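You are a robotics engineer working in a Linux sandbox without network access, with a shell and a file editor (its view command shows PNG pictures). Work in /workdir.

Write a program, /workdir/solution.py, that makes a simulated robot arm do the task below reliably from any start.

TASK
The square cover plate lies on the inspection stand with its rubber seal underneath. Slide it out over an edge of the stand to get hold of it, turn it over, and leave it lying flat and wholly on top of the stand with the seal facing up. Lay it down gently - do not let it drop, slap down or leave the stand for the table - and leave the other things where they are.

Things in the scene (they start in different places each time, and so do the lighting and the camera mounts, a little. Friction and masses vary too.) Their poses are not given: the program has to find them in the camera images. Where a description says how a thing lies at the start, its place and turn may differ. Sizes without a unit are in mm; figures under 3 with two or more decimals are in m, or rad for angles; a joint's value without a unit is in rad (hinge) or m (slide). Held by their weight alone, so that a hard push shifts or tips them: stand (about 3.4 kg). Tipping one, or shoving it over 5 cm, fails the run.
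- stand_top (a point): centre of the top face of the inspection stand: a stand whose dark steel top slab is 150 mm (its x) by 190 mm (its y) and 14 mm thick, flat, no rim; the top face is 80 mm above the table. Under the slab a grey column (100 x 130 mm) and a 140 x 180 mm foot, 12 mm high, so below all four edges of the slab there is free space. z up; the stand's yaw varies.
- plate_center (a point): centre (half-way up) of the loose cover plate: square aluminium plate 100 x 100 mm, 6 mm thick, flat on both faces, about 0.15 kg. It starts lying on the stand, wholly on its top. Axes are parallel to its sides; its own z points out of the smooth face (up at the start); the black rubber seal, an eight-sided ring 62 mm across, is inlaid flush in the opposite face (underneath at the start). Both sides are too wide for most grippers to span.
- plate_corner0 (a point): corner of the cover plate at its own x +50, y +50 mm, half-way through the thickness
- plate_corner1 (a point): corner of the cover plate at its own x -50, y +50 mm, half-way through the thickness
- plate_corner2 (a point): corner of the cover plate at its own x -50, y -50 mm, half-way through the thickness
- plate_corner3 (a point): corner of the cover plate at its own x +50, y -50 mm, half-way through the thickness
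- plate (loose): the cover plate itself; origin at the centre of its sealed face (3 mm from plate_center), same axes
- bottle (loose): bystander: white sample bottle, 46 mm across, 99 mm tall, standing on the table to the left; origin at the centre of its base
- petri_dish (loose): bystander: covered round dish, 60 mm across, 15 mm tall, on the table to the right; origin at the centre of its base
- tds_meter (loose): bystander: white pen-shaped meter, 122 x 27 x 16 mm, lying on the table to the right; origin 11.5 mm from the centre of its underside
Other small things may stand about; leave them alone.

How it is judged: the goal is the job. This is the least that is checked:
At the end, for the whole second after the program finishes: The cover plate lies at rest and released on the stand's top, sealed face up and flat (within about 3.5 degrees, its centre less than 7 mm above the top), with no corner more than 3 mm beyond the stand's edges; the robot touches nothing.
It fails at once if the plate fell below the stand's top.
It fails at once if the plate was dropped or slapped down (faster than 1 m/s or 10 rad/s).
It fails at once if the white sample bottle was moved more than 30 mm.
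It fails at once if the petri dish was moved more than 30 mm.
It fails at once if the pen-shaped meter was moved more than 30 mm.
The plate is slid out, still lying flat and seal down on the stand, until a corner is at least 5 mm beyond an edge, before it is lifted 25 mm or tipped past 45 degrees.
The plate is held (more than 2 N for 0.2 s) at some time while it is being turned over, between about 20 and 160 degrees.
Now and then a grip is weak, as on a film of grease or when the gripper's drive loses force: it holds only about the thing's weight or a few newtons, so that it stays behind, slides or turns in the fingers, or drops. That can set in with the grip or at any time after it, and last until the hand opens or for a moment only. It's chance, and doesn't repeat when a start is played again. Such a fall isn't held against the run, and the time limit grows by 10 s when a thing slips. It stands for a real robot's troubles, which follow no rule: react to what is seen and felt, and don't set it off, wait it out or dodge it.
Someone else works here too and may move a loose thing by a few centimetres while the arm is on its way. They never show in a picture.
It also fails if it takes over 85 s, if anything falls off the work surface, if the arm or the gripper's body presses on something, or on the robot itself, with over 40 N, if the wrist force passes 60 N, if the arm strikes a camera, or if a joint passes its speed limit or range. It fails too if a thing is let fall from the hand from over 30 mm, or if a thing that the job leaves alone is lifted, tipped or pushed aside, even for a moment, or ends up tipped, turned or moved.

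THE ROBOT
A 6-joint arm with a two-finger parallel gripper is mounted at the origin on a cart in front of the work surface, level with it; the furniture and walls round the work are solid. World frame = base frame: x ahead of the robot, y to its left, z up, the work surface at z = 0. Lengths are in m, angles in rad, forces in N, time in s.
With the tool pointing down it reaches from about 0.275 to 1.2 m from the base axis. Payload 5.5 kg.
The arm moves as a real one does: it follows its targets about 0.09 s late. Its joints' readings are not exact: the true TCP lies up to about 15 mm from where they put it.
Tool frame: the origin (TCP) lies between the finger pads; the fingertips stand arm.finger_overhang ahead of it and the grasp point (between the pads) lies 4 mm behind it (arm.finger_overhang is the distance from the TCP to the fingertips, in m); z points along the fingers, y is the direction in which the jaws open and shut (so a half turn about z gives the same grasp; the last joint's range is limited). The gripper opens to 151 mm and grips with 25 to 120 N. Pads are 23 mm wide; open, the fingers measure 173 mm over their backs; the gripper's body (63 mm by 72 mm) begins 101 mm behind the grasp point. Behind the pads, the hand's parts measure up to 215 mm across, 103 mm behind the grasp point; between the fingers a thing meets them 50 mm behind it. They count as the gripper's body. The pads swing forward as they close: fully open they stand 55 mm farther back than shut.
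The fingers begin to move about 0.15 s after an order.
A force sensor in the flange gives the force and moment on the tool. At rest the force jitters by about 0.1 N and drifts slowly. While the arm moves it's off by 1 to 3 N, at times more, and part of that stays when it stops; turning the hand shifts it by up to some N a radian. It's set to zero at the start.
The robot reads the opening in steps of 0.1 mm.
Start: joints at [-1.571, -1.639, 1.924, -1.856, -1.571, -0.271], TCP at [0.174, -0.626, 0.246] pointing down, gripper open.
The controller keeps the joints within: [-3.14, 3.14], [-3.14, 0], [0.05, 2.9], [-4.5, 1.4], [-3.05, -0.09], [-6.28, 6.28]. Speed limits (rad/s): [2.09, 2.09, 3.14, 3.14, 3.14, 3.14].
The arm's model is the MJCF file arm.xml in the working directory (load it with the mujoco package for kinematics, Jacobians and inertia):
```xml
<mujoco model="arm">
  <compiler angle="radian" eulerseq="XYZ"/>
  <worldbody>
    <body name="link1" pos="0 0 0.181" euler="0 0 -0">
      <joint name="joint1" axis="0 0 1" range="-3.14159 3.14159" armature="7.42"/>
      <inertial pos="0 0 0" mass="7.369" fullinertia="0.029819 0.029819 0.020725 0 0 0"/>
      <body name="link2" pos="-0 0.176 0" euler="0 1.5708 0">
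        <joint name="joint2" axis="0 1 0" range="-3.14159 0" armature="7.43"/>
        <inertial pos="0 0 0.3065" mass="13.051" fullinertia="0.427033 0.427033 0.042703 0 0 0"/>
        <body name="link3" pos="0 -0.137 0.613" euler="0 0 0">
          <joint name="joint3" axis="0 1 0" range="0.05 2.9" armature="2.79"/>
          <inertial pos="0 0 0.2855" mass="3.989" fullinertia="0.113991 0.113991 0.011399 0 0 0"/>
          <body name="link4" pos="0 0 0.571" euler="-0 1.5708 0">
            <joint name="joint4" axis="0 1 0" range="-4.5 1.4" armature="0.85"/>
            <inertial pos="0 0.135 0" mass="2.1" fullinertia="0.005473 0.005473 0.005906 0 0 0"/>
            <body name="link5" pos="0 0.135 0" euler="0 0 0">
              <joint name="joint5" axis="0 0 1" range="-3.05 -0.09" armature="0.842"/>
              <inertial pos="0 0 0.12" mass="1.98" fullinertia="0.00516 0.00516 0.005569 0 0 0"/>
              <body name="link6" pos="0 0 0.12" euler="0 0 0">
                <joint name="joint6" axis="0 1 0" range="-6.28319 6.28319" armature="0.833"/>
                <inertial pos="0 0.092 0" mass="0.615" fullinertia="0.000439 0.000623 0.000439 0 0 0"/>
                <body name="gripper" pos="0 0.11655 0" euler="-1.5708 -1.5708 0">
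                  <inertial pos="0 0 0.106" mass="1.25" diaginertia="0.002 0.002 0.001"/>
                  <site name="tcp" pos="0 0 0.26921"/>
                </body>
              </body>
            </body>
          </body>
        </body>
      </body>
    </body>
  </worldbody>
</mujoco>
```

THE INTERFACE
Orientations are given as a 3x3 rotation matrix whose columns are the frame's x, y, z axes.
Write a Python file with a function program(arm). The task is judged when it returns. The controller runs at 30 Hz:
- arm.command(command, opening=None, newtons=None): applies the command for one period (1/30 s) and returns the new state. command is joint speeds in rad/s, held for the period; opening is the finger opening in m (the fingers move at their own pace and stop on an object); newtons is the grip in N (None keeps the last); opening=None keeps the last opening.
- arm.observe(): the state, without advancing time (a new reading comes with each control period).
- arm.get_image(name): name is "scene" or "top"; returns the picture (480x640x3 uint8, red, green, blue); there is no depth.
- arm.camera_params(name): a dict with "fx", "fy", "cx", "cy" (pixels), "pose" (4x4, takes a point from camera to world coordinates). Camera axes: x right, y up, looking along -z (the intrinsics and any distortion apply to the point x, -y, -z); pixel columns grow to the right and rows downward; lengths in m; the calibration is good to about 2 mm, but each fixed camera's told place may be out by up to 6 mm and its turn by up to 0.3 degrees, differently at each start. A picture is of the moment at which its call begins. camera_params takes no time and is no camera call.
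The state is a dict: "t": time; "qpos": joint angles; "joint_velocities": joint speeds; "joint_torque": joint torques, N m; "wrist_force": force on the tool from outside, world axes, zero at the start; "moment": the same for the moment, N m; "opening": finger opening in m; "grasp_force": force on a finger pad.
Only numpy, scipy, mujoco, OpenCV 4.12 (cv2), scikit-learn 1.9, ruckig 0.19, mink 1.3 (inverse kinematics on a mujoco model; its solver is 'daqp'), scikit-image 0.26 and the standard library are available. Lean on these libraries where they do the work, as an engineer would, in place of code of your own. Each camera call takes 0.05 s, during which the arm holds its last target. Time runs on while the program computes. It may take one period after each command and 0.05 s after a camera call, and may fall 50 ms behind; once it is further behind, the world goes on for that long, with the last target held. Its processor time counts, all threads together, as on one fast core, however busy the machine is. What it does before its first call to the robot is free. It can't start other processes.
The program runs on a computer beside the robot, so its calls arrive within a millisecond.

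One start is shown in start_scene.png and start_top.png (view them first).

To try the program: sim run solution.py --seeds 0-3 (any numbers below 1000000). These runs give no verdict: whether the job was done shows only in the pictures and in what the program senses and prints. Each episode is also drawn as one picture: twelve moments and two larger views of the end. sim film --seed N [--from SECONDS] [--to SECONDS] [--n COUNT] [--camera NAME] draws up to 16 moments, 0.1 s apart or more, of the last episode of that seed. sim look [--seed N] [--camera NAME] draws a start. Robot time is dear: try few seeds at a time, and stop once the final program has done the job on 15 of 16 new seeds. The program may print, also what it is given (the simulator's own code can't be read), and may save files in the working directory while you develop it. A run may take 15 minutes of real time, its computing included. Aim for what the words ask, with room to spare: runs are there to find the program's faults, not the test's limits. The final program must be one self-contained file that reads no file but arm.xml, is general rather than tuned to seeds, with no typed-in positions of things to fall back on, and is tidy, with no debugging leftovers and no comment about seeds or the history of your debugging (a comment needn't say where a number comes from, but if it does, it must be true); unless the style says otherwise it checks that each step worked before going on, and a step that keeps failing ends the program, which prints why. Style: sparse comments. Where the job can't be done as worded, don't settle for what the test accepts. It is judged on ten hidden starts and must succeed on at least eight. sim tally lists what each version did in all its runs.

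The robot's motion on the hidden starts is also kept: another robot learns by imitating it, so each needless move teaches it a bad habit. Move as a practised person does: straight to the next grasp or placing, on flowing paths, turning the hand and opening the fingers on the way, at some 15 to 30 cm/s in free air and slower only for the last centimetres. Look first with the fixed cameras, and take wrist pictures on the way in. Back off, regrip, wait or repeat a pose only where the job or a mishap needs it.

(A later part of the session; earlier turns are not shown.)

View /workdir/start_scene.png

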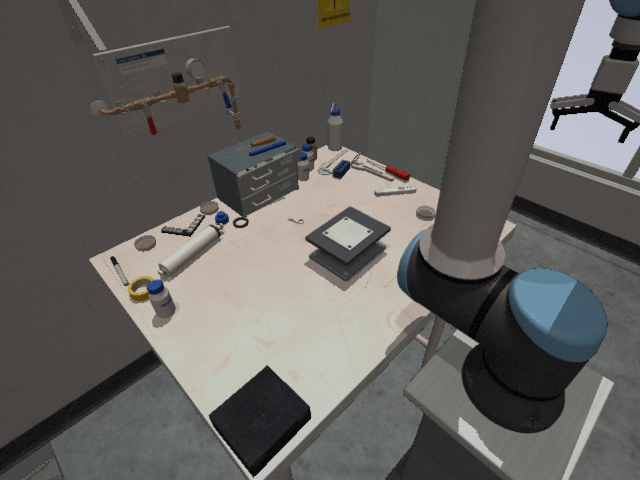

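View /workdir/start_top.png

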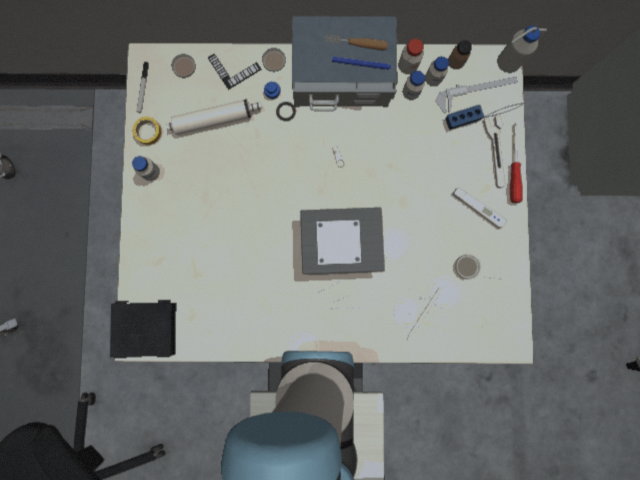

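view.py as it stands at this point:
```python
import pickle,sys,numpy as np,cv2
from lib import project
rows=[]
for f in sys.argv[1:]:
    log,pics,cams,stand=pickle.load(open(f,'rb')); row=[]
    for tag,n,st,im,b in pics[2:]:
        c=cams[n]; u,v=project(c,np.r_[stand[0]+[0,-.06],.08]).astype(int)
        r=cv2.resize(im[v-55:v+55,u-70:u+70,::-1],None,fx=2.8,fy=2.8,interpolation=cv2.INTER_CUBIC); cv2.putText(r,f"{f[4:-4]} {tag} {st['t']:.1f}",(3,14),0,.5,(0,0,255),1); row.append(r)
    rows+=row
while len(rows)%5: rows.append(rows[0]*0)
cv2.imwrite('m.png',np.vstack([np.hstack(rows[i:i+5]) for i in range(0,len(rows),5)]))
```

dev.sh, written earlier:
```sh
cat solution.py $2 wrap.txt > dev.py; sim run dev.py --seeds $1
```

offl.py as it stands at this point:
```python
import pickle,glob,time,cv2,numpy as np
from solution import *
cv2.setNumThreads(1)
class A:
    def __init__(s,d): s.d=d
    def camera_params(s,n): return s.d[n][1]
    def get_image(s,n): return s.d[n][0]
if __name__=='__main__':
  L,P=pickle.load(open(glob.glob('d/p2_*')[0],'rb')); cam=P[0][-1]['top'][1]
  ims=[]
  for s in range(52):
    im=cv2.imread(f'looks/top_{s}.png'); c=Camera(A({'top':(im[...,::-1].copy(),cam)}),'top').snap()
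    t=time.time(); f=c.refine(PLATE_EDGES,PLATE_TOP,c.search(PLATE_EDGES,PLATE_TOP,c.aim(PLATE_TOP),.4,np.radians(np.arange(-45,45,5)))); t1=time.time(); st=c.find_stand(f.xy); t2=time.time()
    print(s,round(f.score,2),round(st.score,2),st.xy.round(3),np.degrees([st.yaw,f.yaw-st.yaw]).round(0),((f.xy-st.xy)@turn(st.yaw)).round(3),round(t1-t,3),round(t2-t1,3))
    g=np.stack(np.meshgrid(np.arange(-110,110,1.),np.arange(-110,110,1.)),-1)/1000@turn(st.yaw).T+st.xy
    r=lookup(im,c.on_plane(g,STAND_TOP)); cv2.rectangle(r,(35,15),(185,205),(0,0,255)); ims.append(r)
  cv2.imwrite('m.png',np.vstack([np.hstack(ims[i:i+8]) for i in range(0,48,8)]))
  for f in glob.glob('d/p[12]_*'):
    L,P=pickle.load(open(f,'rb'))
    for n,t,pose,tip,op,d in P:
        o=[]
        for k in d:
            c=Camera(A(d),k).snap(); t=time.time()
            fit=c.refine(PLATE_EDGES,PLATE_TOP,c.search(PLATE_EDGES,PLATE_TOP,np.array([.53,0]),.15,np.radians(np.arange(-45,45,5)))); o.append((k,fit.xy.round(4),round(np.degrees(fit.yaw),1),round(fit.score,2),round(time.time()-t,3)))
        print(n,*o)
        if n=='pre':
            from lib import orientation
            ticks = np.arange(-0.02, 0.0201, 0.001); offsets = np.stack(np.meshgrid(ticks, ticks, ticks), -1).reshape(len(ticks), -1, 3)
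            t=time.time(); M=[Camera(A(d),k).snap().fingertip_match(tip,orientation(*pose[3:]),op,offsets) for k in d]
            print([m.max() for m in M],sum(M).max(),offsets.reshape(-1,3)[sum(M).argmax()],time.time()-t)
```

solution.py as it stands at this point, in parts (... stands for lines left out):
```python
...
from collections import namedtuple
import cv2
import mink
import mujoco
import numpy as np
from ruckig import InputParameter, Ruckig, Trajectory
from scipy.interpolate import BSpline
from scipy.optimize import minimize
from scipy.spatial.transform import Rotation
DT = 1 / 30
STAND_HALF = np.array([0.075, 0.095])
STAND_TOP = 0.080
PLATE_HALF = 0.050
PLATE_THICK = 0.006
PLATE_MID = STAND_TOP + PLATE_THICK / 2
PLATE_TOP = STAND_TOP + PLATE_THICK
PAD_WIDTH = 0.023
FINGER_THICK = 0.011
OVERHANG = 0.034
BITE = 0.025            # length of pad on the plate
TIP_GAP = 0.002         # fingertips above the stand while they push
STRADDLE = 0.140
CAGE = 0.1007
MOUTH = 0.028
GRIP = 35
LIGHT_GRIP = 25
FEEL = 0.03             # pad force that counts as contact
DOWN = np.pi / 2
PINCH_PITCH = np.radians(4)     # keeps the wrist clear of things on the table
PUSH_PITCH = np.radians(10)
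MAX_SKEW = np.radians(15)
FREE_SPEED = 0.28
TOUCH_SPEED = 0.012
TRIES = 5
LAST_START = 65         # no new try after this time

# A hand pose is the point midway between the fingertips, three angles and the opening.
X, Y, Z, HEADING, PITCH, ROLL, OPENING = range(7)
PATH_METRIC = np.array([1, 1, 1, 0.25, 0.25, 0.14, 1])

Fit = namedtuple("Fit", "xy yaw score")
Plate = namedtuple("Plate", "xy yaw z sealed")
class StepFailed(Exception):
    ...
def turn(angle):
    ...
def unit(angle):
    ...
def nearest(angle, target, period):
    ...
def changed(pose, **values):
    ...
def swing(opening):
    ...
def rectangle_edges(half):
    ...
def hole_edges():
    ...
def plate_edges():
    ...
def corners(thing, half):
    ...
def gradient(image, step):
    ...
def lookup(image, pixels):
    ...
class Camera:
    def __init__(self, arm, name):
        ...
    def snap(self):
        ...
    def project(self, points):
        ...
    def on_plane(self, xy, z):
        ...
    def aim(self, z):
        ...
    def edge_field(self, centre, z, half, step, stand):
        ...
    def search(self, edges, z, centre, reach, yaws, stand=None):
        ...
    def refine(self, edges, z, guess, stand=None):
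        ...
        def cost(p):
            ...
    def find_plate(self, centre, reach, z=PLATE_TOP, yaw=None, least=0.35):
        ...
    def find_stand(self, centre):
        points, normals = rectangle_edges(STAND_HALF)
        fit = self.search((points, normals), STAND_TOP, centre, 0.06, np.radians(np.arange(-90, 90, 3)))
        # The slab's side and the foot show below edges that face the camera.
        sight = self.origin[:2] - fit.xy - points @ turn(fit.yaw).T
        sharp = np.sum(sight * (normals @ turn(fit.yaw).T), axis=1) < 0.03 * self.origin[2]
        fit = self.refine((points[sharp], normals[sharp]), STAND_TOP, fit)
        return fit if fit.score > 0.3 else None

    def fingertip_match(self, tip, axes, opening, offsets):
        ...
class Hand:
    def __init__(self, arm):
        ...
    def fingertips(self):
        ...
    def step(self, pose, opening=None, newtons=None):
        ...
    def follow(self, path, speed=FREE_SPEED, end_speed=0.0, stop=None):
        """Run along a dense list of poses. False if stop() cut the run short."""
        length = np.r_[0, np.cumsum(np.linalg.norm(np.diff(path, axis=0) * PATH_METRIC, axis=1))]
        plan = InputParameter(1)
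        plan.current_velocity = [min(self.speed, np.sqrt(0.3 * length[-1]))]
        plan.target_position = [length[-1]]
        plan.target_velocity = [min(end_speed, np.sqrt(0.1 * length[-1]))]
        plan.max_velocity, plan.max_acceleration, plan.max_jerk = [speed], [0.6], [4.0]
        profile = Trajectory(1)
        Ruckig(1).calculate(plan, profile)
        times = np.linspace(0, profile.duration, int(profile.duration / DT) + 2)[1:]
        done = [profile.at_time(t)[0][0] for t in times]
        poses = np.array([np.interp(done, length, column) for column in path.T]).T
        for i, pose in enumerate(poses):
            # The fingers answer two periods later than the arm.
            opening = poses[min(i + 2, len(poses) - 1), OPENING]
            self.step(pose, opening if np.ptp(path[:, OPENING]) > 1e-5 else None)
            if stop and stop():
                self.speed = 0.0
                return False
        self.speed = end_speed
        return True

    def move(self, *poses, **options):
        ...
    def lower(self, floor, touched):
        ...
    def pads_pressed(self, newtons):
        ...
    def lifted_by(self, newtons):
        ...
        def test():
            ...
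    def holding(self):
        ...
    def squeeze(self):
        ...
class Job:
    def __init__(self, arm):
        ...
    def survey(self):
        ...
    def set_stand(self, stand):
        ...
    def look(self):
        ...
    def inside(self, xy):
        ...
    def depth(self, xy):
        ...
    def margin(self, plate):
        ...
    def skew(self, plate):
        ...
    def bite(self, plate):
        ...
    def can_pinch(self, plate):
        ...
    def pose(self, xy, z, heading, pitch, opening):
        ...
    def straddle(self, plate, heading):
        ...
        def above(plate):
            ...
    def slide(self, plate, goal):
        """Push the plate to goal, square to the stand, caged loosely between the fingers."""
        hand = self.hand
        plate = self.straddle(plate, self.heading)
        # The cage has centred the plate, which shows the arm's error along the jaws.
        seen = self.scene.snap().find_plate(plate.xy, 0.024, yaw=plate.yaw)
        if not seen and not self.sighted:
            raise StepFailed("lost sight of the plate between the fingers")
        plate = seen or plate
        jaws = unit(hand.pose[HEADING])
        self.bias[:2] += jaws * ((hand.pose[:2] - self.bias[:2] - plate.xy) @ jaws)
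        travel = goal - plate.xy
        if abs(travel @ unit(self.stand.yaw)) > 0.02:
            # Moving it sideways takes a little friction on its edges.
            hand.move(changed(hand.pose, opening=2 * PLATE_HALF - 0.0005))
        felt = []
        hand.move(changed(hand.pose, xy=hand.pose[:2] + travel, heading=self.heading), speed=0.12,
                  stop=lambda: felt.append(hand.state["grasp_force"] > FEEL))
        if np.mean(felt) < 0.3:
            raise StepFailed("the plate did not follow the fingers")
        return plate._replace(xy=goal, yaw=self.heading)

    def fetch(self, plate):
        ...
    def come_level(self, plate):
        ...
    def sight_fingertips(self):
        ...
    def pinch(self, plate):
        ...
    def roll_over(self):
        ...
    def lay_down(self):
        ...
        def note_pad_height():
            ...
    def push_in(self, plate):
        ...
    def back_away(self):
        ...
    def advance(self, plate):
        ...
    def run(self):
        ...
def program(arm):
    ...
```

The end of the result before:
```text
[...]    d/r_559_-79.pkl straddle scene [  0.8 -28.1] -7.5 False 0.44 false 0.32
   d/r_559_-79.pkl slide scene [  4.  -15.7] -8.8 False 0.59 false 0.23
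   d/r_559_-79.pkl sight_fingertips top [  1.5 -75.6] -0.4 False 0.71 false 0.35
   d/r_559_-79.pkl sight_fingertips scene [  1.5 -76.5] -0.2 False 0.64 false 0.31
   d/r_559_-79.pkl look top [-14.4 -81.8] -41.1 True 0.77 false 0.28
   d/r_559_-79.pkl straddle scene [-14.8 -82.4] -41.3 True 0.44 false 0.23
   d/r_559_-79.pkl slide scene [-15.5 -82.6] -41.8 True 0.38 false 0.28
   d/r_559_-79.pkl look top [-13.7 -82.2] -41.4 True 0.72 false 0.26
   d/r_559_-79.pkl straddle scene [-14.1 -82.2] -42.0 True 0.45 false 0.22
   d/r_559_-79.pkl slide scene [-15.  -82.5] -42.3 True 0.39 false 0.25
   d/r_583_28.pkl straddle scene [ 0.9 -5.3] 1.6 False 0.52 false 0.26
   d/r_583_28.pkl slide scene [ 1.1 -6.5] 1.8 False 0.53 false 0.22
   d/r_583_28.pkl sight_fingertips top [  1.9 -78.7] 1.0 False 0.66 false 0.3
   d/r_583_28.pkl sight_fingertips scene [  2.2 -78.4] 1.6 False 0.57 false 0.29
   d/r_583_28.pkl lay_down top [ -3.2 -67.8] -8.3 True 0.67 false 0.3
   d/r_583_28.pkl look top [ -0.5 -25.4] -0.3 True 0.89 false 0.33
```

```bash
cd /workdir; python - <<'E'
s=open('solution.py').read()
def rep(a,b):
    global s
    assert s.count(a)==1,(a,s.count(a)); s=s.replace(a,b)
rep("find_plate(plate.xy, 0.024, yaw=plate.yaw)","find_plate(plate.xy, 0.024, yaw=plate.yaw, least=0.3)")
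rep("fit if fit.score > 0.3 else","fit if fit.score > 0.45 else")
open('solution.py','w').write(s)
E
python - <<'E'
import pickle,glob
from solution import *
from offl import A
L,P=pickle.load(open(glob.glob('d/p2_*')[0],'rb')); cam=P[0][-1]['top'][1]; S=[]
for s in range(52):
    im=cv2.imread(f'looks/top_{s}.png'); c=Camera(A({'top':(im[...,::-1].copy(),cam)}),'top').snap()
    p=c.find_plate(c.aim(PLATE_TOP),.35,least=.5); st=c.find_stand(p.xy); S.append((st.score,p.sealed,*np.abs((p.xy-st.xy)@turn(st.yaw)),abs(np.degrees(st.yaw))))
print(np.min(S,0),np.max(S,0))
E
rm -f d/r_*; F='grep -v -e drawn -e printed'
(cat injB.txt; echo "ANG=130;W=.03;BACK=.06") > i.txt; sh dev.sh 103 i.txt | $F;  (cat injB.txt; echo "ANG=55;W=.045;BACK=.075") > i.txt; sh dev.sh 101 i.txt | $F;  python view.py d/r_*
```

View /workdir/m.png

```text
[6.81419875e-01 0.00000000e+00 2.50586669e-04 4.47684821e-04
 1.75741362e-02] [8.82025395e-01 0.00000000e+00 1.28848125e-02 3.15851870e-02
 1.59654075e+01]
seed 103: ran (25.86 s, 0.33 s of it while the program computed)
  peaks (forces smoothed over 0.04 s; joint_speed as a share of its limit): {'wrist_N': 14.37, 'joint_speed': 0.62}
      0.3 survey bias [0. 0. 0.] dF [0. 0. 0.] gf 0-0 w 0.0 -> [  1.3 -29.3] -7.9 0.086 False ['t0.87', 't0.87', 's0.82']
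      5.8 straddle bias [0.  0.  7.9] dF [11. 11. 20.] gf 0-9 w 101.0 -> [  0.3 -28. ] -7.3 0.086 False ['s0.46']
      6.8 slide bias [  0.5 -13.4   7.9] dF [11. 11. 20.] gf 0-9 w 100.7 -> [ -0. -79.] 0.0 0.086 False ['s0.58']
      8.9 come_level bias [  0.5 -13.4   7.9] dF [2. 5. 4.] gf 0-0 w 28.1 -> None []
      9.0 sight_fingertips bias [  4.5 -13.4  -0.1] dF [0. 0. 0.] gf 0-0 w 0.0 -> None ['F0.84', 'F1.21']
     10.7 pinch bias [  4.5 -13.4  -0.1] dF [2. 3. 3.] gf 0-36 w 3.9 -> None ['t0.72']
     15.2 roll_over bias [  4.5 -13.4  -0.1] dF [3. 3. 6.] gf 0-36 w 0.0 -> EXC []
    Step failed: the plate slipped out of the fingers.
     16.0 back_away bias [  4.5 -13.4  -0.1] dF [2. 4. 2.] gf 0-0 w 0.0 -> None []
     16.1 look bias [  4.5 -13.4  -0.1] dF [0. 0. 0.] gf 0-0 w 0.0 -> [-14.7 -82.1] -40.7 0.086 True ['t0.63', 't0.77']
     20.8 straddle bias [  4.5 -13.4   7.5] dF [14.  5. 24.] gf 0-10 w 101.0 -> [-14.9 -82.8] -40.4 0.086 True ['s0.44']
     22.9 slide bias [  5.7 -11.5   7.5] dF [14.  6. 24.] gf 0-10 w 100.7 -> [0. 0.] 0.0 0.086 True ['s0.40']
     24.4 back_away bias [  5.7 -11.5   7.5] dF [3. 5. 3.] gf 0-1 w 125.0 -> None []
     24.5 look bias [  5.7 -11.5   7.5] dF [0. 0. 0.] gf 0-0 w 0.0 -> [4.3 2.7] -2.9 0.086 True ['t0.87', 't0.88']
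    Done: the plate lies seal up, 18 mm inside the stand's edges.
    d/r_559_-79.pkl 10.0
1 run
seed 101: ran (35.43 s, 0.34 s of it while the program computed)
  peaks (forces smoothed over 0.04 s; joint_speed as a share of its limit): {'wrist_N': 7.18, 'joint_speed': 0.62}
      0.3 survey bias [0. 0. 0.] dF [0. 0. 0.] gf 0-0 w 0.0 -> [-9.5 12.3] 6.6 0.086 False ['t0.88', 't0.84', 's0.88']
      6.4 straddle bias [0.  0.  7.8] dF [ 8.  7. 13.] gf 0-6 w 101.0 -> [-10.3  11.7] 6.4 0.086 False ['s0.48']
      7.6 slide bias [ 0.  -0.1  7.8] dF [ 8.  7. 13.] gf 0-6 w 100.7 -> [ -0. -79.] 0.0 0.086 False ['s0.57']
      9.7 come_level bias [ 0.  -0.1  7.8] dF [3. 3. 3.] gf 0-1 w 28.1 -> None []
      9.8 sight_fingertips bias [ 4.  -2.1 -1.2] dF [0. 0. 0.] gf 0-0 w 0.0 -> None ['F0.90', 'F1.32']
     11.5 pinch bias [ 4.  -2.1 -1.2] dF [2. 2. 2.] gf 0-36 w 3.9 -> None ['t0.71']
     15.7 roll_over bias [ 4.  -2.1 -1.2] dF [4. 3. 7.] gf 0-36 w 0.0 -> EXC []
    Step failed: the plate slipped out of the fingers.
     16.7 back_away bias [ 4.  -2.1 -1.2] dF [1. 3. 2.] gf 0-0 w 0.0 -> None []
     16.8 look bias [ 4.  -2.1 -1.2] dF [0. 0. 0.] gf 0-0 w 0.0 -> [ 10.6 -83.9] 39.8 0.086 False ['t0.62', 't0.70']
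     21.4 straddle bias [ 4.  -2.1  6.5] dF [ 6.  8. 14.] gf 0-7 w 101.0 -> [ 11.8 -84.5] 40.2 0.086 False ['s0.47']
     23.3 slide bias [ 3.6 -1.7  6.5] dF [ 6.  8. 14.] gf 0-7 w 100.7 -> [  0. -79.] 0.0 0.086 False ['s0.48']
     25.4 come_level bias [ 3.6 -1.7  6.5] dF [3. 3. 3.] gf 0-1 w 28.1 -> None []
     25.5 sight_fingertips bias [ 3.6 -0.7 -0.5] dF [0. 0. 0.] gf 0-0 w 0.0 -> None ['F0.84', 'F1.33']
     27.2 pinch bias [ 3.6 -0.7 -0.5] dF [1. 2. 3.] gf 0-36 w 4.0 -> None ['t0.68']
     29.5 roll_over bias [ 3.6 -0.7 -0.5] dF [11.  4.  8.] gf 36-36 w 4.0 -> None []
     31.1 lay_down bias [ 3.6 -0.7  0.5] dF [1. 3. 3.] gf 0-36 w 27.6 -> [ -0.  -77.5] 0.0 0.086 True ['t0.69']
     33.1 push_in bias [ 3.6 -0.7  0.5] dF [2. 4. 3.] gf 0-1 w 0.0 -> None []
     34.0 back_away bias [ 3.6 -0.7  0.5] dF [2. 3. 2.] gf 0-0 w 0.0 -> None []
     34.1 look bias [ 3.6 -0.7  0.5] dF [0. 0. 0.] gf 0-0 w 0.0 -> [ -0.8 -24.2] -0.0 0.086 True ['t0.86', 't0.90']
    Done: the plate lies seal up, 21 mm inside the stand's edges.
    d/r_587_87.pkl 2.0
1 run
```

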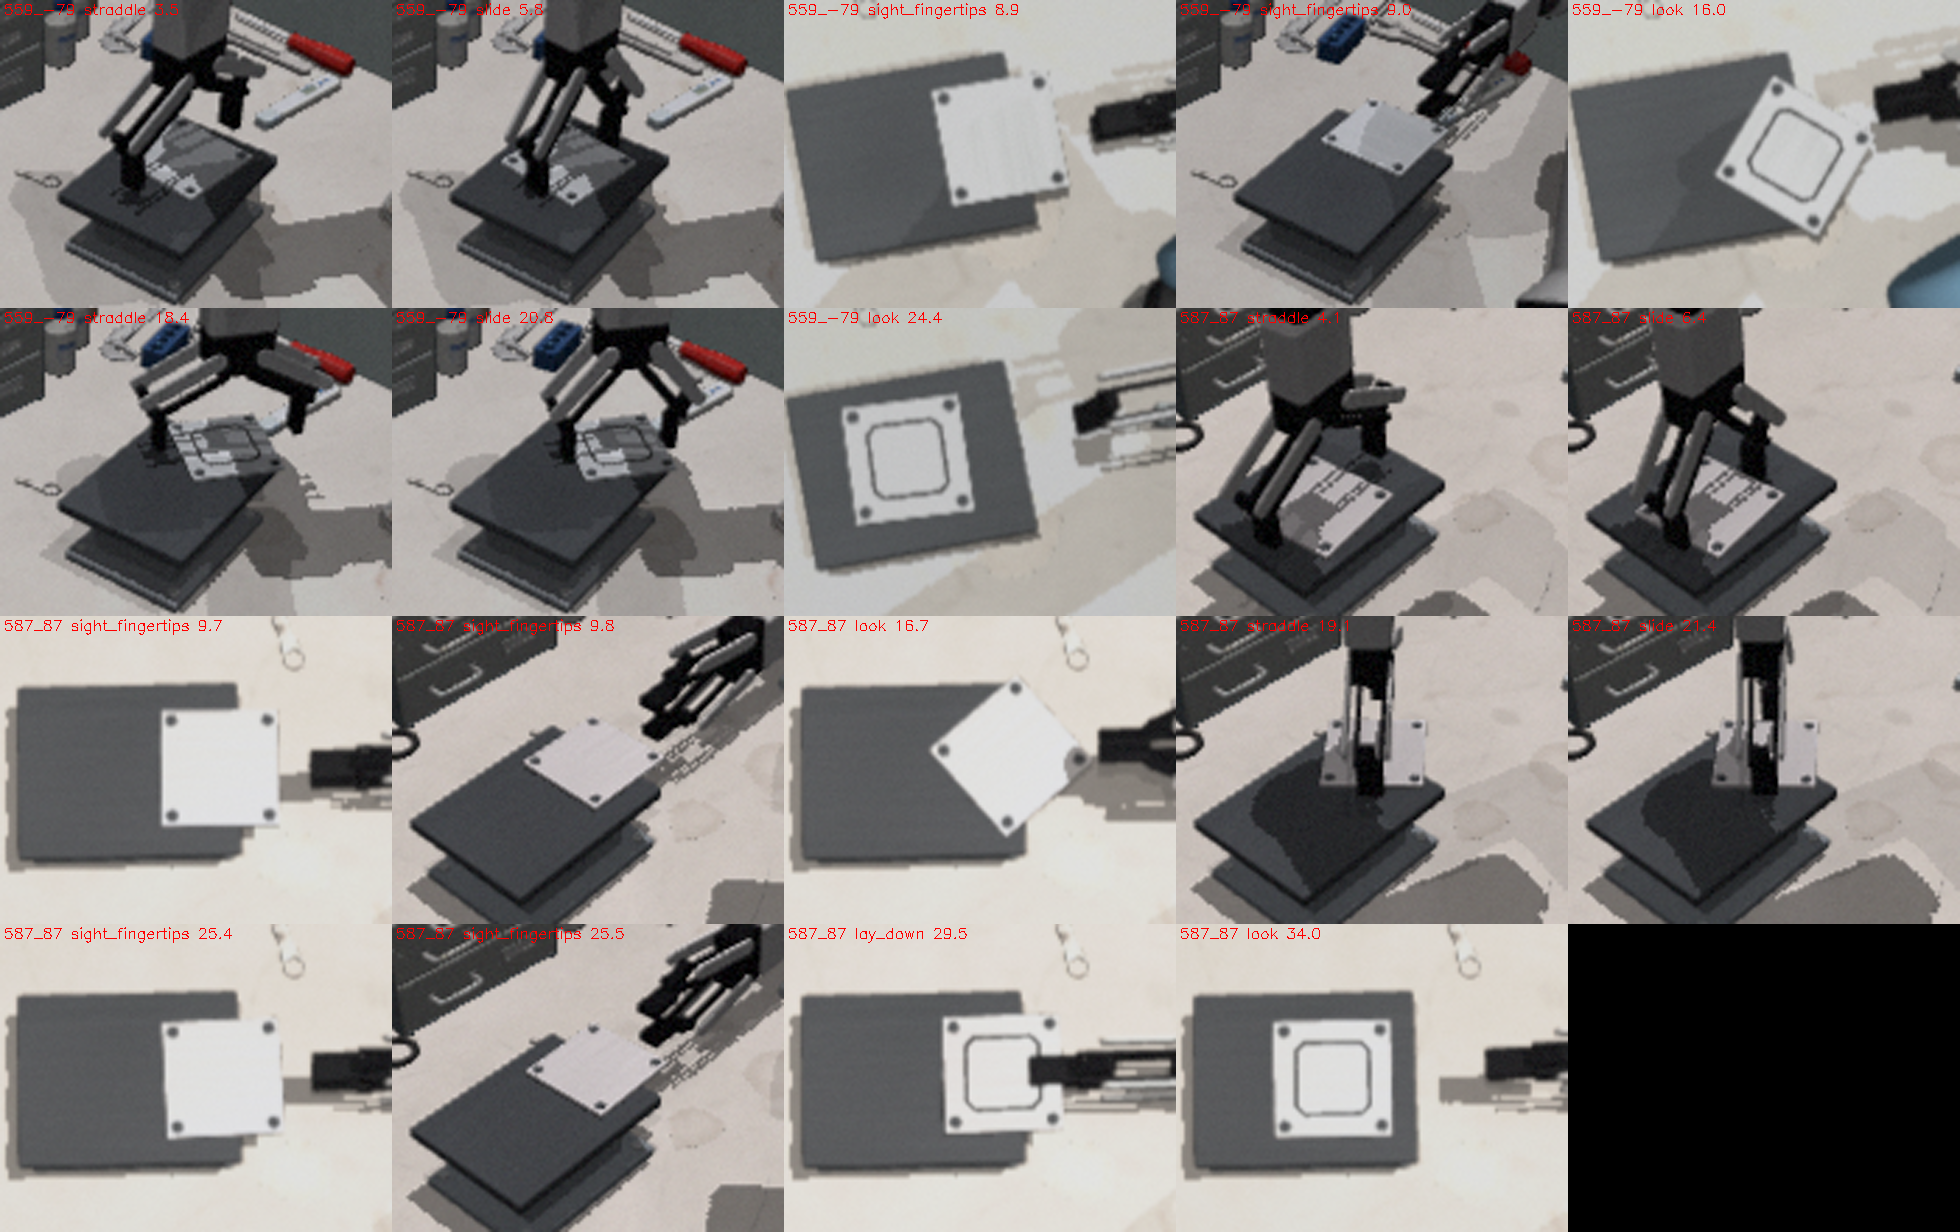

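```bash
cd /workdir; python - <<'E'
s=open('solution.py').read()
s=s.replace("stop=","watch=").replace("if stop and stop():","if watch and watch():")
s=s.replace('"""Run along a dense list of poses. False if stop() cut the run short."""','"""Run along a dense list of poses, calling watch() each period. False if it returned True."""')
s=s.replace("LAST_START = 65 ","LAST_START = 62 ")
open('solution.py','w').write(s)
E
cat solution.py; awk 'length>120' solution.py
```

```text
"""Turn the cover plate over on the inspection stand.

The fingers straddle the plate and push it out over the stand's right-hand edge. The hand then
pinches the overhang from the side, rolls the plate over, lays it down and pushes it back in.
"""
from collections import namedtuple

import cv2
import mink
import mujoco
import numpy as np
from ruckig import InputParameter, Ruckig, Trajectory
from scipy.interpolate import BSpline
from scipy.optimize import minimize
from scipy.spatial.transform import Rotation

DT = 1 / 30
STAND_HALF = np.array([0.075, 0.095])
STAND_TOP = 0.080
PLATE_HALF = 0.050
PLATE_THICK = 0.006
PLATE_MID = STAND_TOP + PLATE_THICK / 2
PLATE_TOP = STAND_TOP + PLATE_THICK
PAD_WIDTH = 0.023
FINGER_THICK = 0.011

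OVERHANG = 0.034
BITE = 0.025            # length of pad on the plate
TIP_GAP = 0.002         # fingertips above the stand while they push
STRADDLE = 0.140
CAGE = 0.1007
MOUTH = 0.028
GRIP = 35
LIGHT_GRIP = 25
FEEL = 0.03             # pad force that counts as contact
DOWN = np.pi / 2
PINCH_PITCH = np.radians(4)     # keeps the wrist clear of things on the table
PUSH_PITCH = np.radians(10)
MAX_SKEW = np.radians(15)
FREE_SPEED = 0.28
TOUCH_SPEED = 0.012
TRIES = 5
LAST_START = 62         # no new try after this time

# A hand pose is the point midway between the fingertips, three angles and the opening.
X, Y, Z, HEADING, PITCH, ROLL, OPENING = range(7)
PATH_METRIC = np.array([1, 1, 1, 0.25, 0.25, 0.14, 1])

Fit = namedtuple("Fit", "xy yaw score")
Plate = namedtuple("Plate", "xy yaw z sealed")


class StepFailed(Exception):
    pass


def turn(angle):
    c, s = np.cos(angle), np.sin(angle)
    return np.array([[c, -s], [s, c]])


def unit(angle):
    return np.array([np.cos(angle), np.sin(angle)])


def nearest(angle, target, period):
    return target + (angle - target + period / 2) % period - period / 2


def changed(pose, **values):
    out = np.array(pose)
    index = dict(xy=slice(2), z=Z, heading=HEADING, pitch=PITCH, roll=ROLL, opening=OPENING)
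    for name, value in values.items():
        out[index[name]] = value
    return out


def swing(opening):
    """How far the pads stand back from their shut position."""
    return 1.026 * (0.08 - np.sqrt(0.08 ** 2 - opening ** 2 / 4))


# ---------------------------------------------------------------- vision

def rectangle_edges(half):
    """Points on the outline and their outward normals."""
    points, normals = [], []
    for normal in np.array([[1, 0], [0, 1], [-1, 0], [0, -1]]):
        for s in np.linspace(-0.9, 0.9, 19):
            points.append((normal + s * normal[::-1]) * half)
            normals.append(normal)
    return np.array(points), np.array(normals, float)


def hole_edges():
    rim = unit(np.arange(8) * np.pi / 4).T
    holes = [0.041 * np.array([i, j]) + 0.0045 * rim for i in (-1, 1) for j in (-1, 1)]
    return np.vstack(holes), np.vstack([rim] * 4)


def plate_edges():
    """Outline and corner holes; the normals point from dark to light."""
    (outline, outward), (holes, rims) = rectangle_edges(PLATE_HALF), hole_edges()
    return np.vstack([outline, holes]), np.vstack([-outward, rims])


def corners(thing, half):
    return thing.xy + (half * np.array([[1, 1], [-1, 1], [-1, -1], [1, -1]])) @ turn(thing.yaw).T


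def gradient(image, step):
    """Brightness gradient, softly normalised so that shadows matter little."""
    gx, gy = (cv2.Sobel(image, -1, dx, 1 - dx, scale=1 / (8000 * step)) for dx in (1, 0))
    return np.dstack([gx, gy]) / (cv2.magnitude(gx, gy) + 2.5)[..., None]


def lookup(image, pixels):
    flat = pixels.reshape(-1, pixels.shape[-2], 2).astype(np.float32)
    values = cv2.remap(image, flat, None, cv2.INTER_LINEAR, borderMode=cv2.BORDER_REPLICATE)
    return values.reshape(pixels.shape[:-1] + image.shape[2:])


class Camera:
    def __init__(self, arm, name):
        self.arm, self.name = arm, name
        params = arm.camera_params(name)
        self.focal = np.array([-params["fx"], params["fy"]])
        self.centre = np.array([params["cx"], params["cy"]])
        self.axes = np.array(params["pose"])[:3, :3]
        self.origin = np.array(params["pose"])[:3, 3]
        self.gray = self.stand = None

    def snap(self):
        self.gray = cv2.cvtColor(self.arm.get_image(self.name), cv2.COLOR_RGB2GRAY).astype(np.float32)
        return self

    def project(self, points):
        local = (points - self.origin) @ self.axes
        return self.centre + self.focal * local[..., :2] / local[..., 2:]

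    def on_plane(self, xy, z):
        return self.project(np.concatenate([xy, np.full(xy.shape[:-1] + (1,), z)], -1))

    def aim(self, z):
        axis = self.axes[:, 2]
        return (self.origin + axis * (z - self.origin[2]) / axis[2])[:2]

    def edge_field(self, centre, z, half, step, stand):
        """The gradient on a level square, and the square's first corner."""
        size = int(2 * half / step) + 1
        corner = centre - half
        cells = np.float32([[0, 0], [size, 0], [size, size], [0, size]])
        warp = cv2.getPerspectiveTransform(cells, np.float32(self.on_plane(corner + cells * step, z)))
        flat = cv2.warpPerspective(self.gray, warp, (size, size), flags=cv2.INTER_LINEAR | cv2.WARP_INVERSE_MAP)
        flat = cv2.GaussianBlur(flat, (0, 0), max(0.5, 0.001 / step))
        field = gradient(flat, step)
        if stand:
            # Off the dark slab the plate's outline may have either contrast: keep only small dark spots.
            slab = np.rint((corners(stand, STAND_HALF - 0.001) - corner) / step).astype(np.int32)
            off = cv2.fillConvexPoly(np.ones((size, size), np.uint8), slab, 0)
            spots = cv2.morphologyEx(flat, cv2.MORPH_BLACKHAT, np.ones((int(0.014 / step) | 1,) * 2, np.uint8))
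            field = np.where(off[..., None], gradient(-spots, step), field)
        return field, corner

    def search(self, edges, z, centre, reach, yaws, stand=None):
        points, normals = edges
        step = 0.003
        radius = int(np.linalg.norm(points, axis=1).max() / step) + 1
        field, corner = self.edge_field(centre, z, reach + radius * step, step, stand)
        fits = []
        for yaw in yaws:
            template = np.zeros((2 * radius + 1, 2 * radius + 1, 2), np.float32)
            cols, rows = np.rint(points @ turn(yaw).T / step + radius).astype(int).T
            np.add.at(template, (rows, cols), normals @ turn(yaw).T / len(points))
            _, score, _, cell = cv2.minMaxLoc(cv2.matchTemplate(field, template, cv2.TM_CCORR))
            fits.append(Fit(corner + (np.array(cell) + radius) * step, yaw, score))
        return max(fits, key=lambda fit: fit.score)

    def refine(self, edges, z, guess, stand=None):
        points, normals = edges
        step = 0.001
        field, corner = self.edge_field(guess.xy, z, np.linalg.norm(points, axis=1).max() + 0.01, step, stand)

        def cost(p):
            rotation = turn(guess.yaw + np.radians(p[2])).T
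            cells = (points @ rotation + guess.xy - corner) / step + p[:2]
            return -np.sum(lookup(field, cells) * (normals @ rotation)) / len(points)

        simplex = np.vstack([np.zeros(3), 1.5 * np.eye(3)])
        best = minimize(cost, simplex[0], method="Nelder-Mead",
                        options=dict(initial_simplex=simplex, xatol=0.1, fatol=1e-3, maxfev=100))
        return Fit(guess.xy + best.x[:2] * step, guess.yaw + np.radians(best.x[2]), -best.fun)

    def find_plate(self, centre, reach, z=PLATE_TOP, yaw=None, least=0.35):
        """The plate with its upper face at height z near centre, or None."""
        # Against the light table only the holes show.
        edges, stand, least = (plate_edges(), self.stand, least) if z > STAND_TOP / 2 else (hole_edges(), None, 0.65)
        yaws = np.radians(np.arange(-45, 45, 5)) if yaw is None else yaw + np.radians(np.arange(-20, 21, 5))
        fit = self.refine(edges, z, self.search(edges, z, centre, reach, yaws, stand), stand)
        if fit.score < least:
            return None
        # The seal shows as a thin dark line 31 mm from the centre, parallel to the sides.
        along, normals = rectangle_edges(0.020)
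        across = along + np.multiply.outer(np.linspace(0.005, 0.017, 7), normals)
        gray = lookup(self.gray, self.on_plane(fit.xy + across @ turn(fit.yaw).T, z))
        sealed = np.mean(gray[2:5].min(0) < 0.8 * np.minimum(gray[0], gray[-1])) > 0.4
        return Plate(fit.xy, fit.yaw, z, sealed)

    def find_stand(self, centre):
        points, normals = rectangle_edges(STAND_HALF)
        fit = self.search((points, normals), STAND_TOP, centre, 0.06, np.radians(np.arange(-90, 90, 3)))
        # The slab's side and the foot show below edges that face the camera.
        sight = self.origin[:2] - fit.xy - points @ turn(fit.yaw).T
        sharp = np.sum(sight * (normals @ turn(fit.yaw).T), axis=1) < 0.03 * self.origin[2]
        fit = self.refine((points[sharp], normals[sharp]), STAND_TOP, fit)
        return fit if fit.score > 0.45 else None

    def fingertip_match(self, tip, axes, opening, offsets):
        """How well the black fingertips' outline fits the picture at tip + each offset."""
        hulls = []
        for side in (-1, 1):
            box = np.array([[x, side * (opening / 2 + y), z] for x in (-PAD_WIDTH / 2, PAD_WIDTH / 2)
                            for y in (0, FINGER_THICK) for z in (0, -0.024)])
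            pixels = np.float32(self.project(tip + box @ axes.T))
            order = cv2.convexHull(pixels, returnPoints=False)[:, 0]
            hulls.append((pixels[order], box[order, 2] == 0))
        points, normals = [], []
        for (hull, front), (other, _) in (hulls, hulls[::-1]):
            for i in range(len(hull)):
                if front[i - 1] or front[i]:
                    edge = hull[i] - hull[i - 1]
                    length = np.linalg.norm(edge)
                    for s in np.arange(0.5, length) / length:
                        point = hull[i - 1] + s * edge
                        if cv2.pointPolygonTest(other, tuple(map(float, point)), True) < -1:
                            points.append(point)
                            normals.append(np.array([edge[1], -edge[0]]) / length)
        points, normals = np.array(points), np.array(normals)
        ticks = np.arange(-14, 14.1, 0.5)
        shifts = np.stack(np.meshgrid(ticks, ticks), -1)[:, :, None]
        log = np.log(self.gray + 25)
        contrast = lookup(log, shifts + points + normals) - lookup(log, shifts + points - normals)
        moved = self.project(tip + offsets) - self.project(tip)
        return lookup(contrast.mean(-1), (moved - ticks[0]) / 0.5)


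# ---------------------------------------------------------------- motion

class Hand:
    def __init__(self, arm):
        self.arm = arm
        model = mujoco.MjModel.from_xml_path("arm.xml")
        self.target, self.measured = mink.Configuration(model), mink.Configuration(model)
        self.task = mink.FrameTask("tcp", "site", position_cost=1.0, orientation_cost=0.3)
        self.limits = [mink.ConfigurationLimit(model), mink.VelocityLimit(
            model, {f"joint{i}": 1.5 if i < 3 else 2.4 for i in range(1, 7)})]
        self.state = arm.observe()
        self.target.update(self.state["qpos"])
        tip, axes = self.fingertips()
        roll = np.arctan2(axes[1, 0], -axes[0, 0])
        self.pose = np.r_[tip, np.pi / 2, DOWN, roll, self.state["opening"]]
        self.speed = 0.0

    def fingertips(self):
        """Fingertip midpoint and tool axes according to the joint readings."""
        self.state = self.arm.observe()
        self.measured.update(self.state["qpos"])
        tcp = self.measured.get_transform_frame_to_world("tcp", "site")
        axes = tcp.rotation().as_matrix()
        return tcp.translation() + axes[:, 2] * (self.arm.finger_overhang - swing(self.state["opening"])), axes

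    def step(self, pose, opening=None, newtons=None):
        axes = Rotation.from_euler("ZYZ", pose[HEADING:OPENING] + [0, np.pi / 2, np.pi / 2]).as_matrix()
        tcp = pose[:3] - axes[:, 2] * (self.arm.finger_overhang - swing(pose[OPENING]))
        self.task.set_target(mink.SE3.from_rotation_and_translation(mink.SO3.from_matrix(axes), tcp))
        velocity = mink.solve_ik(self.target, [self.task], DT, "daqp", damping=1e-8, limits=self.limits)
        self.target.integrate_inplace(velocity, DT)
        self.pose = np.array(pose)
        self.state = self.arm.command(velocity, opening, newtons)

    def follow(self, path, speed=FREE_SPEED, end_speed=0.0, watch=None):
        """Run along a dense list of poses, calling watch() each period. False if it returned True."""
        length = np.r_[0, np.cumsum(np.linalg.norm(np.diff(path, axis=0) * PATH_METRIC, axis=1))]
        plan = InputParameter(1)
        plan.current_velocity = [min(self.speed, np.sqrt(0.3 * length[-1]))]
        plan.target_position = [length[-1]]
        plan.target_velocity = [min(end_speed, np.sqrt(0.1 * length[-1]))]
        plan.max_velocity, plan.max_acceleration, plan.max_jerk = [speed], [0.6], [4.0]
        profile = Trajectory(1)
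        Ruckig(1).calculate(plan, profile)
        times = np.linspace(0, profile.duration, int(profile.duration / DT) + 2)[1:]
        done = [profile.at_time(t)[0][0] for t in times]
        poses = np.array([np.interp(done, length, column) for column in path.T]).T
        for i, pose in enumerate(poses):
            # The fingers answer two periods later than the arm.
            opening = poses[min(i + 2, len(poses) - 1), OPENING]
            self.step(pose, opening if np.ptp(path[:, OPENING]) > 1e-5 else None)
            if watch and watch():
                self.speed = 0.0
                return False
        self.speed = end_speed
        return True

    def move(self, *poses, **options):
        """Move to the last pose on a curve that the others shape."""
        control = np.array([self.pose, *poses])
        degree = min(3, len(poses))
        knots = np.r_[[0] * degree, np.linspace(0, 1, len(control) - degree + 1), [1] * degree]
        return self.follow(BSpline(knots, control, degree)(np.linspace(0, 1, 200)), **options)

    def lower(self, floor, touched):
        """Creep down until touched(). Returns the fingertips' height then, or None."""
        self.speed = 0.0
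        while self.pose[Z] > floor:
            self.step(changed(self.pose, z=self.pose[Z] - TOUCH_SPEED * DT))
            if touched():
                return self.fingertips()[0][Z]
        return None

    def pads_pressed(self, newtons):
        return lambda: self.state["grasp_force"] > newtons

    def lifted_by(self, newtons):
        """A test for a rise in the upward force, which ignores the sensor's slow drift."""
        history = [self.state["wrist_force"][Z]] * 4

        def test():
            history.append(self.state["wrist_force"][Z])
            return history[-1] - np.median(history[-16:-3]) > newtons
        return test

    def holding(self):
< truncated lines 333-362 >
...te on the stand")
        self.scene.origin[:2] += plate.xy - again.xy
        self.set_stand(stand)
        return plate

    def set_stand(self, stand):
        self.stand = self.top.stand = self.scene.stand = stand
        self.heading = stand.yaw + np.pi / 2
        self.inward = unit(self.heading)
        self.edge = stand.xy - STAND_HALF[1] * self.inward

    def look(self):
        """The plate, lying flat on the stand or beside it on the table."""
        self.set_stand(self.top.snap().find_stand(self.stand.xy) or self.stand)
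        for camera in (self.top, self.scene):
            if camera is self.scene:
                camera.snap()
            plate = camera.find_plate(self.stand.xy, 0.11, least=0.45)
            if plate and self.depth(plate.xy) > 0:
                return plate
        for camera in (self.top, self.scene):
            plate = camera.find_plate(self.stand.xy, 0.28, z=PLATE_THICK)
            if plate and self.depth(plate.xy) < 0:
                return plate
        raise StepFailed("cannot see the plate lying flat")

    def inside(self, xy):
        """Distance in from the stand's right-hand edge."""
        return (xy - self.edge) @ self.inward

    def depth(self, xy):
        """Distance in from the stand's nearest edge; negative outside."""
        return np.min(STAND_HALF - np.abs((xy - self.stand.xy) @ turn(self.stand.yaw)), axis=-1)

    def margin(self, plate):
        return self.depth(corners(plate, PLATE_HALF)).min()

    def skew(self, plate):
        return nearest(plate.yaw - self.heading, 0, np.pi / 2)

    def bite(self, plate):
        """Length of pad that fits on the overhang with the lower finger clear of the slab."""
        skew = abs(self.skew(plate))
        room = PLATE_HALF - self.inside(plate.xy) / np.cos(skew)
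        return min(BITE, room - 0.006 - PAD_WIDTH / 2 * np.tan(skew))

    def can_pinch(self, plate):
        off_centre = abs((plate.xy - self.edge) @ unit(self.stand.yaw))
        return self.bite(plate) > 0.018 and abs(self.skew(plate)) < MAX_SKEW and off_centre < 0.035

    def pose(self, xy, z, heading, pitch, opening):
        roll = nearest(0, self.hand.pose[ROLL], np.pi)
        return np.r_[np.r_[xy, z] + self.bias, heading, pitch, roll, opening]

    def straddle(self, plate, heading):
        """Bring the fingertips down on both sides of the plate and close in on it, just off the surface."""
        hand = self.hand

        def above(plate):
            return self.pose(plate.xy, plate.z + 0.018, nearest(plate.yaw, heading, np.pi / 2), DOWN, STRADDLE)

        goal = above(plate)
        clear = PLATE_TOP + 0.1
        via = [changed(goal, z=clear)] * (1 if plate.z > STAND_TOP else 3)
        if hand.pose[PITCH] < DOWN / 2 or plate.z < STAND_TOP:
            via.insert(0, changed(hand.pose, z=clear))
        if not hand.move(*via, goal, end_speed=TOUCH_SPEED, watch=hand.pads_pressed(3.0)):
            raise StepFailed("the fingers met something on the way to the plate")
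        for _ in range(TRIES):
            plate = self.scene.snap().find_plate(plate.xy, 0.055, plate.z, plate.yaw) or plate
            goal = above(plate)
            if np.linalg.norm((goal - hand.pose) * [1, 1, 0, 0.1, 0, 0, 0]) < 0.004:
                break
            hand.move(goal, end_speed=TOUCH_SPEED)

        surface = plate.z - PLATE_THICK
        height = hand.lower(surface - 0.018, hand.pads_pressed(FEEL))
        if height is None:
            raise StepFailed("the fingertips did not meet the surface")
        hand.step(changed(hand.pose, z=height + TIP_GAP), newtons=LIGHT_GRIP)
        self.bias[Z] = height - surface
        if not hand.move(changed(hand.pose, opening=CAGE), speed=0.08,
                         watch=lambda: CAGE + 0.005 < hand.state["opening"] < STRADDLE - 0.002
                         and hand.state["grasp_force"] > 5):
            raise StepFailed("the fingers caught on something beside the plate")
        return plate

    def slide(self, plate, goal):
        """Push the plate to goal, square to the stand, caged loosely between the fingers."""
        hand = self.hand
        plate = self.straddle(plate, self.heading)
        # The cage has centred the plate, which shows the arm's error along the jaws.
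        seen = self.scene.snap().find_plate(plate.xy, 0.024, yaw=plate.yaw, least=0.3)
        if not seen and not self.sighted:
            raise StepFailed("lost sight of the plate between the fingers")
        plate = seen or plate
        jaws = unit(hand.pose[HEADING])
        self.bias[:2] += jaws * ((hand.pose[:2] - self.bias[:2] - plate.xy) @ jaws)
        travel = goal - plate.xy
        if abs(travel @ unit(self.stand.yaw)) > 0.02:
            # Moving it sideways takes a little friction on its edges.
            hand.move(changed(hand.pose, opening=2 * PLATE_HALF - 0.0005))
        felt = []
        hand.move(changed(hand.pose, xy=hand.pose[:2] + travel, heading=self.heading), speed=0.12,
                  watch=lambda: felt.append(hand.state["grasp_force"] > FEEL))
        if np.mean(felt) < 0.3:
            raise StepFailed("the plate did not follow the fingers")
        return plate._replace(xy=goal, yaw=self.heading)

    def fetch(self, plate):
        """Lift a fallen plate by its edges from the table to the middle of the stand."""
        hand = self.hand
        outline = rectangle_edges(np.array([STRADDLE / 2 + 0.035, 0.028]))[0]
        options = self.heading + self.skew(plate) + np.array([0, np.pi / 2])
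        room = [-self.depth(plate.xy + outline @ turn(heading).T).max() for heading in options]
        if max(room) < 0.005:
            raise StepFailed("the plate lies too close to the stand to be picked up")
        plate = self.straddle(plate, options[np.argmax(room)])
        hand.move(changed(hand.pose, opening=2 * PLATE_HALF - 0.002))
        if not hand.squeeze():
            raise StepFailed("no firm grip on the plate's edges")
        heading = nearest(self.heading, hand.pose[HEADING], np.pi / 2)
        goal = self.pose(self.stand.xy, STAND_TOP + 0.012, heading, DOWN, hand.pose[OPENING])
        clear = STAND_TOP + 0.05
        if not hand.move(*[changed(hand.pose, z=clear)] * 3, changed(goal, z=clear), goal, end_speed=TOUCH_SPEED,
                         watch=lambda: hand.state["opening"] < 1.8 * PLATE_HALF):
            raise StepFailed("the plate slipped out of the fingers")
        height = hand.lower(goal[Z] - 0.018, hand.lifted_by(2.5))
        hand.step(changed(hand.pose, z=height or hand.pose[Z]), 2 * PLATE_HALF + 0.004, LIGHT_GRIP)
        hand.move(changed(hand.pose, opening=CAGE + 0.005), speed=0.02)

    def come_level(self, plate):
        """Bring the hand, nearly level, in front of the overhang."""
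        hand = self.hand
        front = self.pose(plate.xy - (PLATE_HALF + 0.028) * self.inward, PLATE_MID,
                          self.heading, PINCH_PITCH, MOUTH)
        via = []
        if hand.pose[PITCH] > DOWN / 2:
            via = [changed(hand.pose, z=front[Z] + 0.035, opening=CAGE + 0.025),
                   changed(front, z=front[Z] + 0.05, pitch=DOWN / 2, opening=0.05)]
        hand.move(*via, front)

    def sight_fingertips(self):
        """Measure the arm's error from the fingertips in both pictures."""
        ticks = np.arange(-0.02, 0.0201, 0.001)
        offsets = np.stack(np.meshgrid(ticks, ticks, ticks), -1).reshape(len(ticks), -1, 3)
        match = 0
        for camera in (self.top, self.scene):
            tip, axes = self.hand.fingertips()
            match += camera.snap().fingertip_match(tip - self.bias, axes, self.hand.state["opening"], offsets)
        if match.max() < 0.45:
            raise StepFailed("cannot see the fingertips")
        self.bias -= offsets.reshape(-1, 3)[match.argmax()]
        self.sighted = True

    def pinch(self, plate):
        hand = self.hand
        self.sight_fingertips()
        plate = self.top.find_plate(plate.xy, 0.045, yaw=self.heading)
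        if plate is None or not self.can_pinch(plate):
            raise StepFailed("the plate does not overhang as it should")
        heading, bite = self.heading + self.skew(plate), self.bite(plate)
        grasp = self.pose(plate.xy - (PLATE_HALF - bite) * unit(heading), PLATE_MID, heading, PINCH_PITCH, MOUTH)
        lined_up = changed(grasp, xy=grasp[:2] - (bite + 0.012) * unit(heading))
        if not hand.move(lined_up, grasp, speed=0.12, watch=hand.pads_pressed(1.0)):
            raise StepFailed("the fingers met something on the way in")
        # Rise while closing, so that the pitched pads do not press the far edge on the stand.
        rise = (2 * PLATE_HALF - bite) * np.sin(PINCH_PITCH) + 0.002
        for _ in range(3):
            hand.move(changed(grasp, z=grasp[Z] + rise, opening=PLATE_THICK), speed=0.06)
            if hand.squeeze():
                return
            hand.step(hand.pose, PLATE_THICK, LIGHT_GRIP)
            hand.move(grasp, speed=0.04)
        raise StepFailed("no firm grip on the plate")

    def roll_over(self):
        """Half a turn about the fingers, low over the stand, which would catch the plate."""
        hand = self.hand
        start = hand.pose
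        end = self.pose(self.edge - 0.007 * self.inward, 0, self.heading, PINCH_PITCH, PLATE_THICK)
        end[Z] = start[Z] + 0.004
        end[ROLL] = start[ROLL] + (np.pi if start[ROLL] < -np.pi / 2 else -np.pi)
        s = np.linspace(0, 1, 200)
        share = s * s * (3 - 2 * s)
        path = start + np.outer(share, end - start)
        path[:, Z] += 0.008 * np.sin(np.pi * s) + PLATE_HALF * np.sin(np.pi * share)
        path[:, :2] += np.outer(0.025 * np.sin(np.pi * share), self.inward)
        pressed = hand.lifted_by(9.0)
        while not hand.follow(path, watch=lambda: pressed() or not hand.holding()):
            if not hand.holding():
                raise StepFailed("the plate slipped out of the fingers")
            # The plate has shifted in the fingers and presses on the stand: go on higher up.
            path = path[min(np.argmin(np.abs(path[:, ROLL] - hand.pose[ROLL])), len(path) - 2):]
            path[:, Z] += 0.015
            hand.step(changed(hand.pose, z=hand.pose[Z] + 0.004))
            hand.move(path[0])
            pressed = hand.lifted_by(9.0)

    def lay_down(self):
        """Set the far edge on the stand, then let the opening lower finger set the near edge down."""
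        hand = self.hand
        tip = hand.pose[:3] - self.bias
        expected = Plate(tip[:2] + (PLATE_HALF - BITE) * self.inward, self.heading, tip[Z], True)
        plate = self.top.snap().find_plate(expected.xy, 0.04, tip[Z]) or expected
        # The plate may have shifted or turned in the fingers.
        twist = -np.clip(self.skew(plate), -MAX_SKEW, MAX_SKEW)
        reach = turn(twist) @ (plate.xy - tip[:2])
        centre = self.edge + (reach @ self.inward - 0.007 - PAD_WIDTH / 2 * abs(np.sin(twist))) * self.inward
        landing = PLATE_MID + (reach @ self.inward + PLATE_HALF) * np.sin(PINCH_PITCH)
        goal = self.pose(centre - reach, landing + 0.004, self.heading + twist, PINCH_PITCH, PLATE_THICK)
        hand.move(goal, end_speed=TOUCH_SPEED)
        height = hand.lower(goal[Z] - 0.009, hand.lifted_by(1.5))
        hand.step(changed(hand.pose, z=height or hand.pose[Z]), PLATE_THICK, LIGHT_GRIP)

        # The lower pad is level with the stand's top at the moment the plate leaves it.
        loaded = [STAND_TOP + self.bias[Z]]

        def note_pad_height():
            if hand.state["grasp_force"] > FEEL:
                tip_height = hand.fingertips()[0][Z] - hand.state["opening"] / 2
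                loaded.append(tip_height + (PLATE_HALF - reach @ self.inward) * np.sin(PINCH_PITCH) - 0.0005)

        hand.move(changed(hand.pose, z=PLATE_MID + self.bias[Z], opening=MOUTH), speed=0.04, watch=note_pad_height)
        if hand.state["grasp_force"] > FEEL:
            raise StepFailed("the plate still rests on a finger")
        self.bias[Z] = loaded[-1] - STAND_TOP
        return Plate(centre, plate.yaw + twist, PLATE_TOP, plate.sealed)

    def push_in(self, plate):
        """Draw the fingers off the plate, shut them and push it wholly on to the stand."""
        hand = self.hand
        if not plate.sealed or abs(self.skew(plate)) > np.radians(6):
            raise StepFailed("the plate does not lie seal up and square to the edge")
        rim = plate.xy - PLATE_HALF * self.inward
        height = STAND_TOP + TIP_GAP + FINGER_THICK * np.cos(PUSH_PITCH)
        behind = self.pose(rim - 0.008 * self.inward, height, self.heading, PUSH_PITCH, 0.0)
        home = self.pose(self.edge + 0.020 * self.inward, height, self.heading, PUSH_PITCH, 0.0)
        out = changed(hand.pose, xy=behind[:2] - 0.006 * self.inward)
        hand.move(changed(out, xy=out[:2] + 0.008 * self.inward), out, changed(behind, xy=out[:2]), behind,
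                  speed=0.15, end_speed=0.05)
        if not hand.move(home, speed=0.06, watch=hand.pads_pressed(4.0)):
            raise StepFailed("the fingers met the stand while pushing")

    def back_away(self):
        """Clear the plate, and the cameras' view of it."""
        hand = self.hand
        if hand.pose[PITCH] > DOWN / 2:
            up = changed(hand.pose, z=max(hand.pose[Z], PLATE_TOP + 0.06), opening=max(hand.pose[OPENING], 0.125))
            hand.move(up, up, changed(up, xy=self.edge - 0.11 * self.inward, heading=self.heading, pitch=DOWN * 0.7))
        else:
            out = changed(hand.pose, xy=hand.pose[:2] - (self.inside(hand.pose[:2]) + 0.06) * self.inward)
            hand.move(out, changed(out, z=hand.pose[Z] + 0.03))

    def advance(self, plate):
        """Do what is left of the job from the way the plate lies."""
        if plate.z < STAND_TOP:
            self.fetch(plate)
        elif plate.sealed:
            self.slide(plate, self.stand.xy)
        else:
            if not self.can_pinch(plate):
                plate = self.slide(plate, self.edge + (PLATE_HALF - OVERHANG) * self.inward)
            self.come_level(plate)
            self.pinch(plate)
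            self.roll_over()
            self.push_in(self.lay_down())

    def run(self):
        plate = self.survey()
        for _ in range(TRIES):
            try:
                self.advance(plate)
            except StepFailed as reason:
                print(f"Step failed: {reason}.")
            self.back_away()
            plate = self.look()
            if plate.sealed and self.margin(plate) > 0.004:
                print(f"Done: the plate lies seal up, {1000 * self.margin(plate):.0f} mm inside the stand's edges.")
                return
            if self.hand.state["t"] > LAST_START:
                raise StepFailed("no time left for another try")
        raise StepFailed(f"the plate is not in place after {TRIES} tries")


def program(arm):
    cv2.setNumThreads(1)
    try:
        Job(arm).run()
    except StepFailed as reason:
        print(f"Stopped: {reason}.")
```

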